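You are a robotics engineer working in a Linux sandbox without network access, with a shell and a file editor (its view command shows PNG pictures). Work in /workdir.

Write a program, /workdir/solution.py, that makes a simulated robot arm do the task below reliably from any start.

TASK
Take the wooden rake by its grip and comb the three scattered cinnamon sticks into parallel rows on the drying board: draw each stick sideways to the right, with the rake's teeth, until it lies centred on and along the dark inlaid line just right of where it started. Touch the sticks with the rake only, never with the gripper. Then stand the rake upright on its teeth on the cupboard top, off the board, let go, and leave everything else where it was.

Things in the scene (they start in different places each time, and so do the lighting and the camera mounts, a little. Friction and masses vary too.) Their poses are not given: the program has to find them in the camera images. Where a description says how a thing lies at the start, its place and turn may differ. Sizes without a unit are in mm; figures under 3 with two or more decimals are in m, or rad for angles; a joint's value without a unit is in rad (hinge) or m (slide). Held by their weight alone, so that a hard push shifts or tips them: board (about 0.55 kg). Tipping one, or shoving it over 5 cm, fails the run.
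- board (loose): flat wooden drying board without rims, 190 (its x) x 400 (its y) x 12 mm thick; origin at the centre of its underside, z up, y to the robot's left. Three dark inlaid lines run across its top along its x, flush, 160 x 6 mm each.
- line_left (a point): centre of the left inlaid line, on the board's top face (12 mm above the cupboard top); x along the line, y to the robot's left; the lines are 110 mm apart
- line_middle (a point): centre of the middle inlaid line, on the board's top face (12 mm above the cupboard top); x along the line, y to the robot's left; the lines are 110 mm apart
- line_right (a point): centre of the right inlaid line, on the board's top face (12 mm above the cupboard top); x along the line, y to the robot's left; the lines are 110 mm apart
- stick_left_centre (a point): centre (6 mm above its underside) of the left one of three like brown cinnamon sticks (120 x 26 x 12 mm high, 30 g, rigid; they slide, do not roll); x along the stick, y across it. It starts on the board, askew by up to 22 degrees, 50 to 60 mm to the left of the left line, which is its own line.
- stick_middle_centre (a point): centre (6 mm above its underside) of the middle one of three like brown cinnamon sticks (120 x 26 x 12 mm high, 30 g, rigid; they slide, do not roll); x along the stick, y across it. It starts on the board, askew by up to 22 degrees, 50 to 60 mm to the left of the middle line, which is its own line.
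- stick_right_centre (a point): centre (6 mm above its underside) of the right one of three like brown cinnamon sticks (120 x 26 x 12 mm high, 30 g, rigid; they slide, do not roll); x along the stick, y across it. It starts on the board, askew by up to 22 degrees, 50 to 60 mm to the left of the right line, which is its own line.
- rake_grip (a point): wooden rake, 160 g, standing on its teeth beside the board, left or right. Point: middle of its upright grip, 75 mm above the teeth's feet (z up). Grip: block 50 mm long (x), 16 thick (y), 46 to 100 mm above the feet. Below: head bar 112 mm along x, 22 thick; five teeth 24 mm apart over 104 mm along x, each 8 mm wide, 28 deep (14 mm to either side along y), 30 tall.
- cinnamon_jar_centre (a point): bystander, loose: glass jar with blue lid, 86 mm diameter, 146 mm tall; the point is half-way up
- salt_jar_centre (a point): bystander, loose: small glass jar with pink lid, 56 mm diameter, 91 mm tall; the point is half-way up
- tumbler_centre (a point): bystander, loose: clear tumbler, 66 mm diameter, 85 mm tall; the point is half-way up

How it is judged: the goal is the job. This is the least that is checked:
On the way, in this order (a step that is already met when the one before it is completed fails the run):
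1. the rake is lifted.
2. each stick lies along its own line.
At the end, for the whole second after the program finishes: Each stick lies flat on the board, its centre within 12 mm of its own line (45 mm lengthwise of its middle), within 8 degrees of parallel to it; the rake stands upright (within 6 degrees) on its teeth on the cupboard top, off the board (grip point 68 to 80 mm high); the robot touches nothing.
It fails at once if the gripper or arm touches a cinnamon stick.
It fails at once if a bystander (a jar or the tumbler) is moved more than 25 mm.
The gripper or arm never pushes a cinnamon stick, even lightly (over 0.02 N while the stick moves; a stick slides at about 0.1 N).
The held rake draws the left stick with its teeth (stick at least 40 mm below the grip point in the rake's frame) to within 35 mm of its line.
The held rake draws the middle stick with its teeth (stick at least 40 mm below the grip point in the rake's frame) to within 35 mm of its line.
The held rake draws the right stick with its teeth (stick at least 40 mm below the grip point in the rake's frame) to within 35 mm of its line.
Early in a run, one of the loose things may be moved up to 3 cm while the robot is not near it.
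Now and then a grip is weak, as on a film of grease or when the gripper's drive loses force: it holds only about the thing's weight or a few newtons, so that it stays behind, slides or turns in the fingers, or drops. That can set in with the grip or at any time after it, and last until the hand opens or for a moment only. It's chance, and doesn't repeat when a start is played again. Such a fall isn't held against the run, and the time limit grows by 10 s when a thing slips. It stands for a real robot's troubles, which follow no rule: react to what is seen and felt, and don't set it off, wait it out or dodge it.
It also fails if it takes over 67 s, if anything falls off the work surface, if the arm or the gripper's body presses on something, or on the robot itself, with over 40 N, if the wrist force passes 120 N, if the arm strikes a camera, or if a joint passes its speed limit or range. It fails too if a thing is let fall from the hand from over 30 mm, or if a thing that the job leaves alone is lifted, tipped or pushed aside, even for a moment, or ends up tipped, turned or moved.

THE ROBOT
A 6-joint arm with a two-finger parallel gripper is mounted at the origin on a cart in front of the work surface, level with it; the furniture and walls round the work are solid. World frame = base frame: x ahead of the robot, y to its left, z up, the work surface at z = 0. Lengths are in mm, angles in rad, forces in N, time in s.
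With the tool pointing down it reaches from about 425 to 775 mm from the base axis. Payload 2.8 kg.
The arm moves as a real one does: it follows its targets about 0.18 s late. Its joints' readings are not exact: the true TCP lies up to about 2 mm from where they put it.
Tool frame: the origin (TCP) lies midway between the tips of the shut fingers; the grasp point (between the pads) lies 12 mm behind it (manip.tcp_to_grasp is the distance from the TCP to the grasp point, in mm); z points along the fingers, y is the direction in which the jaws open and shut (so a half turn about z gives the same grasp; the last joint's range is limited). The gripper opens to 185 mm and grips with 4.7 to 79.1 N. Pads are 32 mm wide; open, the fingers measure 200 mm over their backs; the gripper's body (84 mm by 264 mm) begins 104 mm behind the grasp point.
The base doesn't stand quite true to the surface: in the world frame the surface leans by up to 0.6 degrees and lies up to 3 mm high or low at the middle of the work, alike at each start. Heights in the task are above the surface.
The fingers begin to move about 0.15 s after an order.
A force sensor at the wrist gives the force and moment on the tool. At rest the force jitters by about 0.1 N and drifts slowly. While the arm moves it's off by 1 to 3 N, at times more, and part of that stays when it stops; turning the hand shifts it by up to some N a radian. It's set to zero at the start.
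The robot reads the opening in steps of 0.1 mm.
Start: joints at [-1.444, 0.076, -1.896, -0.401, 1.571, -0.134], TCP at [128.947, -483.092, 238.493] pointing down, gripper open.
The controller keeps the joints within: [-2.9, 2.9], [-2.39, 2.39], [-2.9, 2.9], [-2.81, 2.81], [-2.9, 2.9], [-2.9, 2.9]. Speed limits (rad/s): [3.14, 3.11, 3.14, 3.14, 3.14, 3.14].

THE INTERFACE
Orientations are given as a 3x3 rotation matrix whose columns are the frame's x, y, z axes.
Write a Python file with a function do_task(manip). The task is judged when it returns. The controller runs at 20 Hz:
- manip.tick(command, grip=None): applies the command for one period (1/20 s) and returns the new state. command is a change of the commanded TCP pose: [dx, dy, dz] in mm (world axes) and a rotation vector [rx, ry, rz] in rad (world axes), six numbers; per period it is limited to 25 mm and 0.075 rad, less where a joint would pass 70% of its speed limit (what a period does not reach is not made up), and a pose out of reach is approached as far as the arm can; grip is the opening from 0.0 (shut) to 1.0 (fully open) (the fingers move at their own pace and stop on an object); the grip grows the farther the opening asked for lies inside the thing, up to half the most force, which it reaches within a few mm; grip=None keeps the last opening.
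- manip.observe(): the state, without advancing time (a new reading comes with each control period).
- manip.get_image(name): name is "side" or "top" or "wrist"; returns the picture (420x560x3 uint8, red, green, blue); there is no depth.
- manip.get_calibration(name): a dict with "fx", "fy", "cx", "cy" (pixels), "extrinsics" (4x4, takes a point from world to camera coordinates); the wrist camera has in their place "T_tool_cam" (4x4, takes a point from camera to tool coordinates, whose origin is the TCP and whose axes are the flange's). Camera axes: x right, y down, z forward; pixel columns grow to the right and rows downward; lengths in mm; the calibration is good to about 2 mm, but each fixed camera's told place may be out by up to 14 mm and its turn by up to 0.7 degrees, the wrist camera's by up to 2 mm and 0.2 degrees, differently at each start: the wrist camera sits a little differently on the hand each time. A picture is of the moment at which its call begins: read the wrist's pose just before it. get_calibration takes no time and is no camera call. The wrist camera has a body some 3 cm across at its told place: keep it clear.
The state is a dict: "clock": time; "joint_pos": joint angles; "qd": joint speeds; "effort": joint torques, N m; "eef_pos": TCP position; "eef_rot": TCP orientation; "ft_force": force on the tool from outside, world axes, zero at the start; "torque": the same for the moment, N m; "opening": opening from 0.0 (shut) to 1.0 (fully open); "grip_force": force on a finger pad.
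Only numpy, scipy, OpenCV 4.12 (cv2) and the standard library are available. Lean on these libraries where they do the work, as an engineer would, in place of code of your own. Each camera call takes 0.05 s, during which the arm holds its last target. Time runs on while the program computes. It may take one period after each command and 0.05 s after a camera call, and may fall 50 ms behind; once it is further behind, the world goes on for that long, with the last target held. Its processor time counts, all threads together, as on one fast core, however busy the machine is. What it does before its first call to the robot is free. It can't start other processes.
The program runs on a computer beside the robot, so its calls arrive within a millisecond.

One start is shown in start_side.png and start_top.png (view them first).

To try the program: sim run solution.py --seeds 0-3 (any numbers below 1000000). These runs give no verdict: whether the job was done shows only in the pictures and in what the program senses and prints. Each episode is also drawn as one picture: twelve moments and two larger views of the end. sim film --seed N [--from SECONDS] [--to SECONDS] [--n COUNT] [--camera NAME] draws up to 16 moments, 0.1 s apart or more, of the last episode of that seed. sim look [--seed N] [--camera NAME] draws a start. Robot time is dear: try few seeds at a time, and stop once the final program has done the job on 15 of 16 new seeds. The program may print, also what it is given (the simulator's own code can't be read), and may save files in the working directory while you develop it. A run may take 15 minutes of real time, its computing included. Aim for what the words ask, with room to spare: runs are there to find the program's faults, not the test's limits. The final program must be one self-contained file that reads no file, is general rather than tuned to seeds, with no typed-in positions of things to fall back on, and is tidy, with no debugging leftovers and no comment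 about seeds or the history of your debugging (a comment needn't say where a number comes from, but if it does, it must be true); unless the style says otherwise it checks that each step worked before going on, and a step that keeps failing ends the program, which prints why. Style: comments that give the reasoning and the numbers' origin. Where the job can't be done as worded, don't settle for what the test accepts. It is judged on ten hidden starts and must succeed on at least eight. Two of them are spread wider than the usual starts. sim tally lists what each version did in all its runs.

View /workdir/start_side.png

View /workdir/start_top.png

```bash
cd /workdir; ls -la; sim --help; sim run --help; sim look --help; sim film --help; nproc; python3 -c "import cv2,scipy,numpy;print(cv2.__version__)"
```

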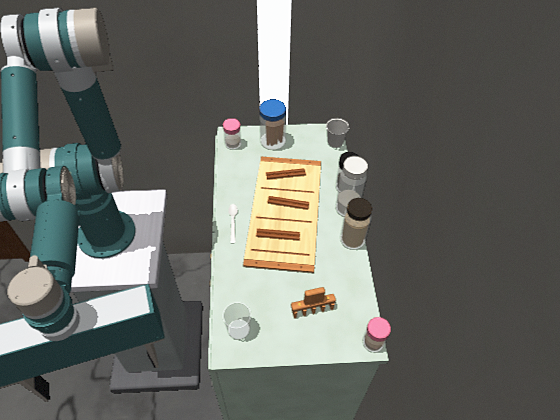

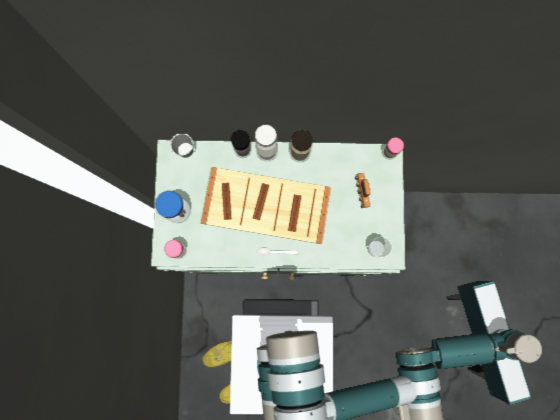

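```text
total 576
drwxr-xr-x  3 agent agent   4096 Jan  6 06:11 .
drwxr-xr-x 23 root  root    4096 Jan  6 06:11 ..
drwxr-xr-x  2 agent agent   4096 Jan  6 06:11 pics
-rw-r--r--  1 agent agent 349479 Jan  1  1970 start_side.png
-rw-r--r--  1 agent agent 223350 Jan  1  1970 start_top.png
usage: sim [-h] {run,look,film,tally} ...

positional arguments:
  {run,look,film,tally}

options:
  -h, --help            show this help message and exit
usage: sim run [-h] [--seeds SEEDS] [--film] program

positional arguments:
  program

options:
  -h, --help     show this help message and exit
  --seeds SEEDS
  --film
usage: sim look [-h] [--seed SEED] [--camera CAMERA]

options:
  -h, --help       show this help message and exit
  --seed SEED
  --camera CAMERA
usage: sim film [-h] [--seed SEED] [--from START] [--to STOP] [--n N]
                [--camera CAMERA]

options:
  -h, --help       show this help message and exit
  --seed SEED
  --from START
  --to STOP
  --n N
  --camera CAMERA
4
4.12.0
```

```bash
cd /workdir; for s in 0 1 2 3 4 5 6 7; do sim look --seed $s --camera top;  done; sim look --seed 0 --camera wrist; sim look --seed 1; ls pics; sim tally
```

```text
picture: /workdir/pics/look_1.png
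picture: /workdir/pics/look_2.png
picture: /workdir/pics/look_3.png
picture: /workdir/pics/look_4.png
picture: /workdir/pics/look_5.png
picture: /workdir/pics/look_6.png
picture: /workdir/pics/look_7.png
picture: /workdir/pics/look_8.png
picture: /workdir/pics/look_9.png
picture: /workdir/pics/look_10.png
look_1.png
look_10.png
look_2.png
look_3.png
look_4.png
look_5.png
look_6.png
look_7.png
look_8.png
look_9.png
no runs yet
```

```bash
cd /workdir; cat > /tmp/m.py <<E
import cv2,numpy as np
ims=[cv2.imread(f'pics/look_{i}.png') for i in range(1,11)]
print([i.shape for i in ims])
c=[cv2.resize(i[100:310,130:430],None,fx=2,fy=2,interpolation=cv2.INTER_CUBIC) for i in ims[:8]]
c.append(np.zeros_like(c[0]))
cv2.imwrite('/tmp/m.png',np.vstack([np.hstack(c[i*3:i*3+3]) for i in range(3)]))
E
python3 /tmp/m.py
```

View /tmp/m.png

View /workdir/pics/look_9.png

View /workdir/pics/look_10.png

```text
[(420, 560, 3), (420, 560, 3), (420, 560, 3), (420, 560, 3), (420, 560, 3), (420, 560, 3), (420, 560, 3), (420, 560, 3), (420, 560, 3), (420, 560, 3)]
```

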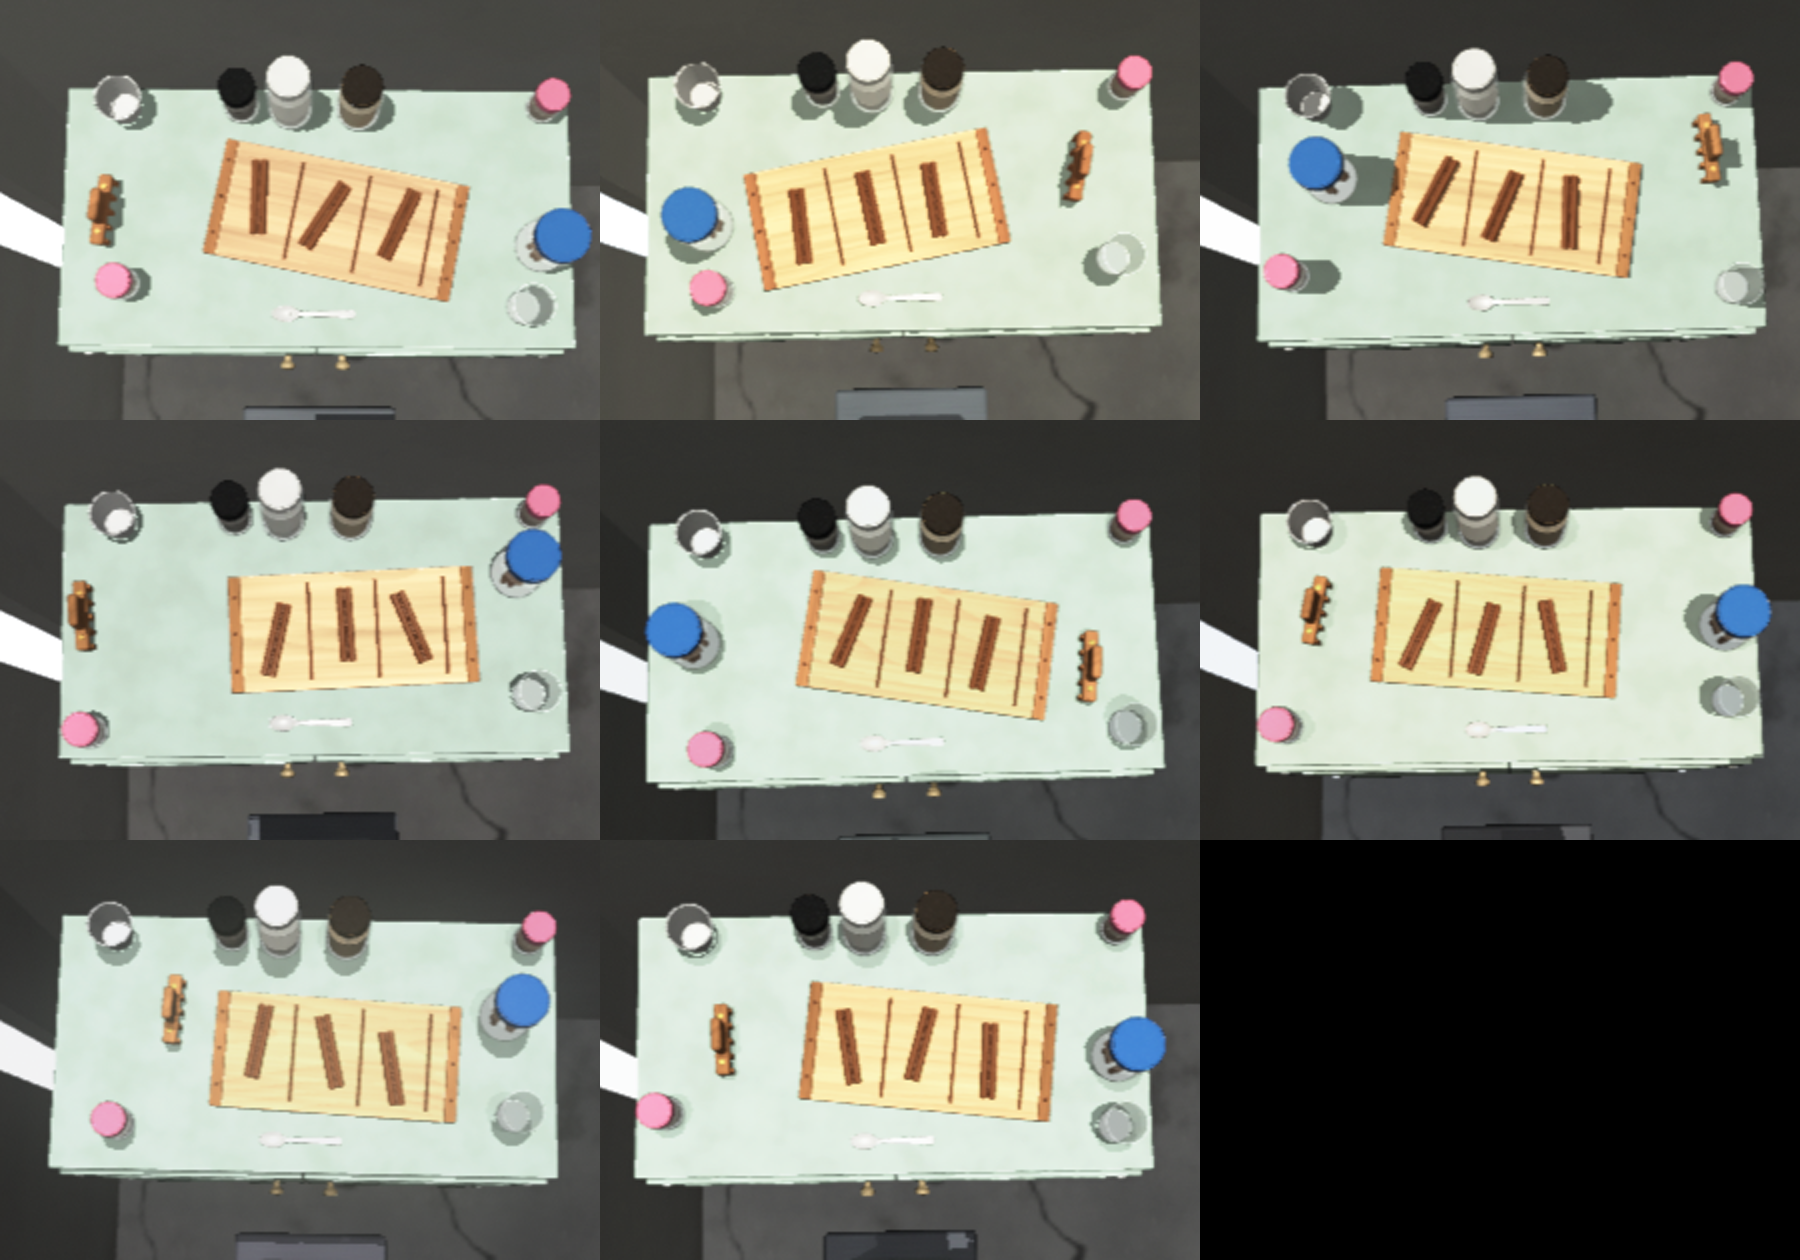

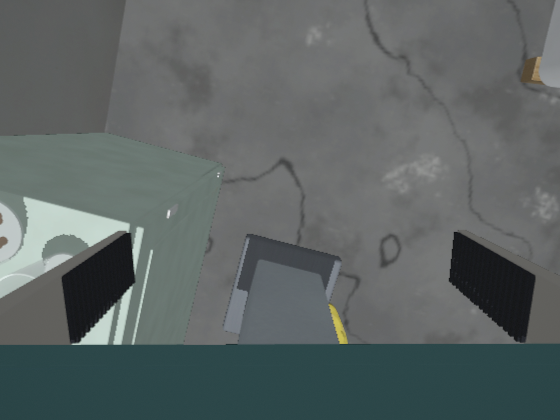

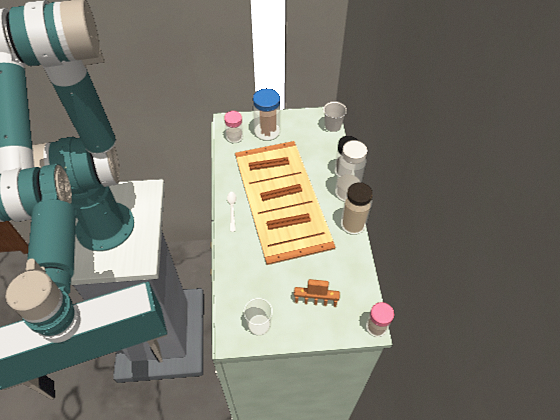

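```bash
cd /workdir; mkdir -p dbg; cat > probe.py <<'E'
import numpy as np, cv2, pickle
def do_task(m):
    np.set_printoptions(precision=3,suppress=True)
    print(m.observe()); print(m.tcp_to_grasp, [a for a in dir(m) if a[0]!='_'])
    for n in ('top','side','wrist'): print(n,m.get_calibration(n))
E
sim run probe.py --seeds 0
```

```text
seed 0: ran (1.3 s)
  peaks (forces smoothed over 0.04 s; joint_speed as a share of its limit): {'wrist_N': 0.15, 'joint_speed': 0.0}
  printed:
    {'clock': 0.0, 'joint_pos': array([-1.444,  0.077, -1.896, -0.4  ,  1.571, -0.134]), 'qd': array([ 0.001, -0.001, -0.003, -0.   , -0.002, -0.   ]), 'effort': array([  0.052, -20.634,  23.702,  -5.401,   0.002,   0.002]), 'eef_pos': array([ 128.874, -482.624,  237.736]), 'eef_rot': array([[ 0.258, -0.966, -0.   ],
           [-0.966, -0.258,  0.002],
           [-0.002, -0.   , -1.   ]]), 'ft_force': array([0., 0., 0.]), 'torque': array([-0., -0.,  0.]), 'grip_force': 0.0, 'opening': 1.0001083541012026}
    11.5 ['Unreachable', 'get_calibration', 'get_image', 'observe', 'tcp_to_grasp', 'tick']
    top {'fx': 483.002269605207, 'fy': 483.002269605207, 'cx': 284.0925822914848, 'cy': 209.49870472896552, 'extrinsics': array([[  -0.003,   -1.   ,    0.005,   29.486],
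           [  -0.99 ,    0.002,   -0.14 ,  505.163],
           [   0.14 ,   -0.006,   -0.99 , 1492.253],
           [   0.   ,    0.   ,    0.   ,    1.   ]])}
    side {'fx': 490.55073045440133, 'fy': 490.55073045440133, 'cx': 275.9817988520574, 'cy': 203.32798312232163, 'extrinsics': array([[   0.994,   -0.108,   -0.022, -465.801],
           [  -0.099,   -0.789,   -0.607,   94.337],
           [   0.049,    0.605,   -0.795, 1339.469],
           [   0.   ,    0.   ,    0.   ,    1.   ]])}
    wrist {'fx': 377.3893027540709, 'fy': 377.3893027540709, 'cx': 278.12570114453104, 'cy': 213.29960038722615, 'T_tool_cam': array([[  -0.001,   -0.976,   -0.22 ,   72.097],
           [   1.   ,   -0.001,    0.   ,   -8.288],
           [  -0.   ,   -0.22 ,    0.976, -209.994],
           [   0.   ,    0.   ,    0.   ,    1.   ]])}
1 run
```

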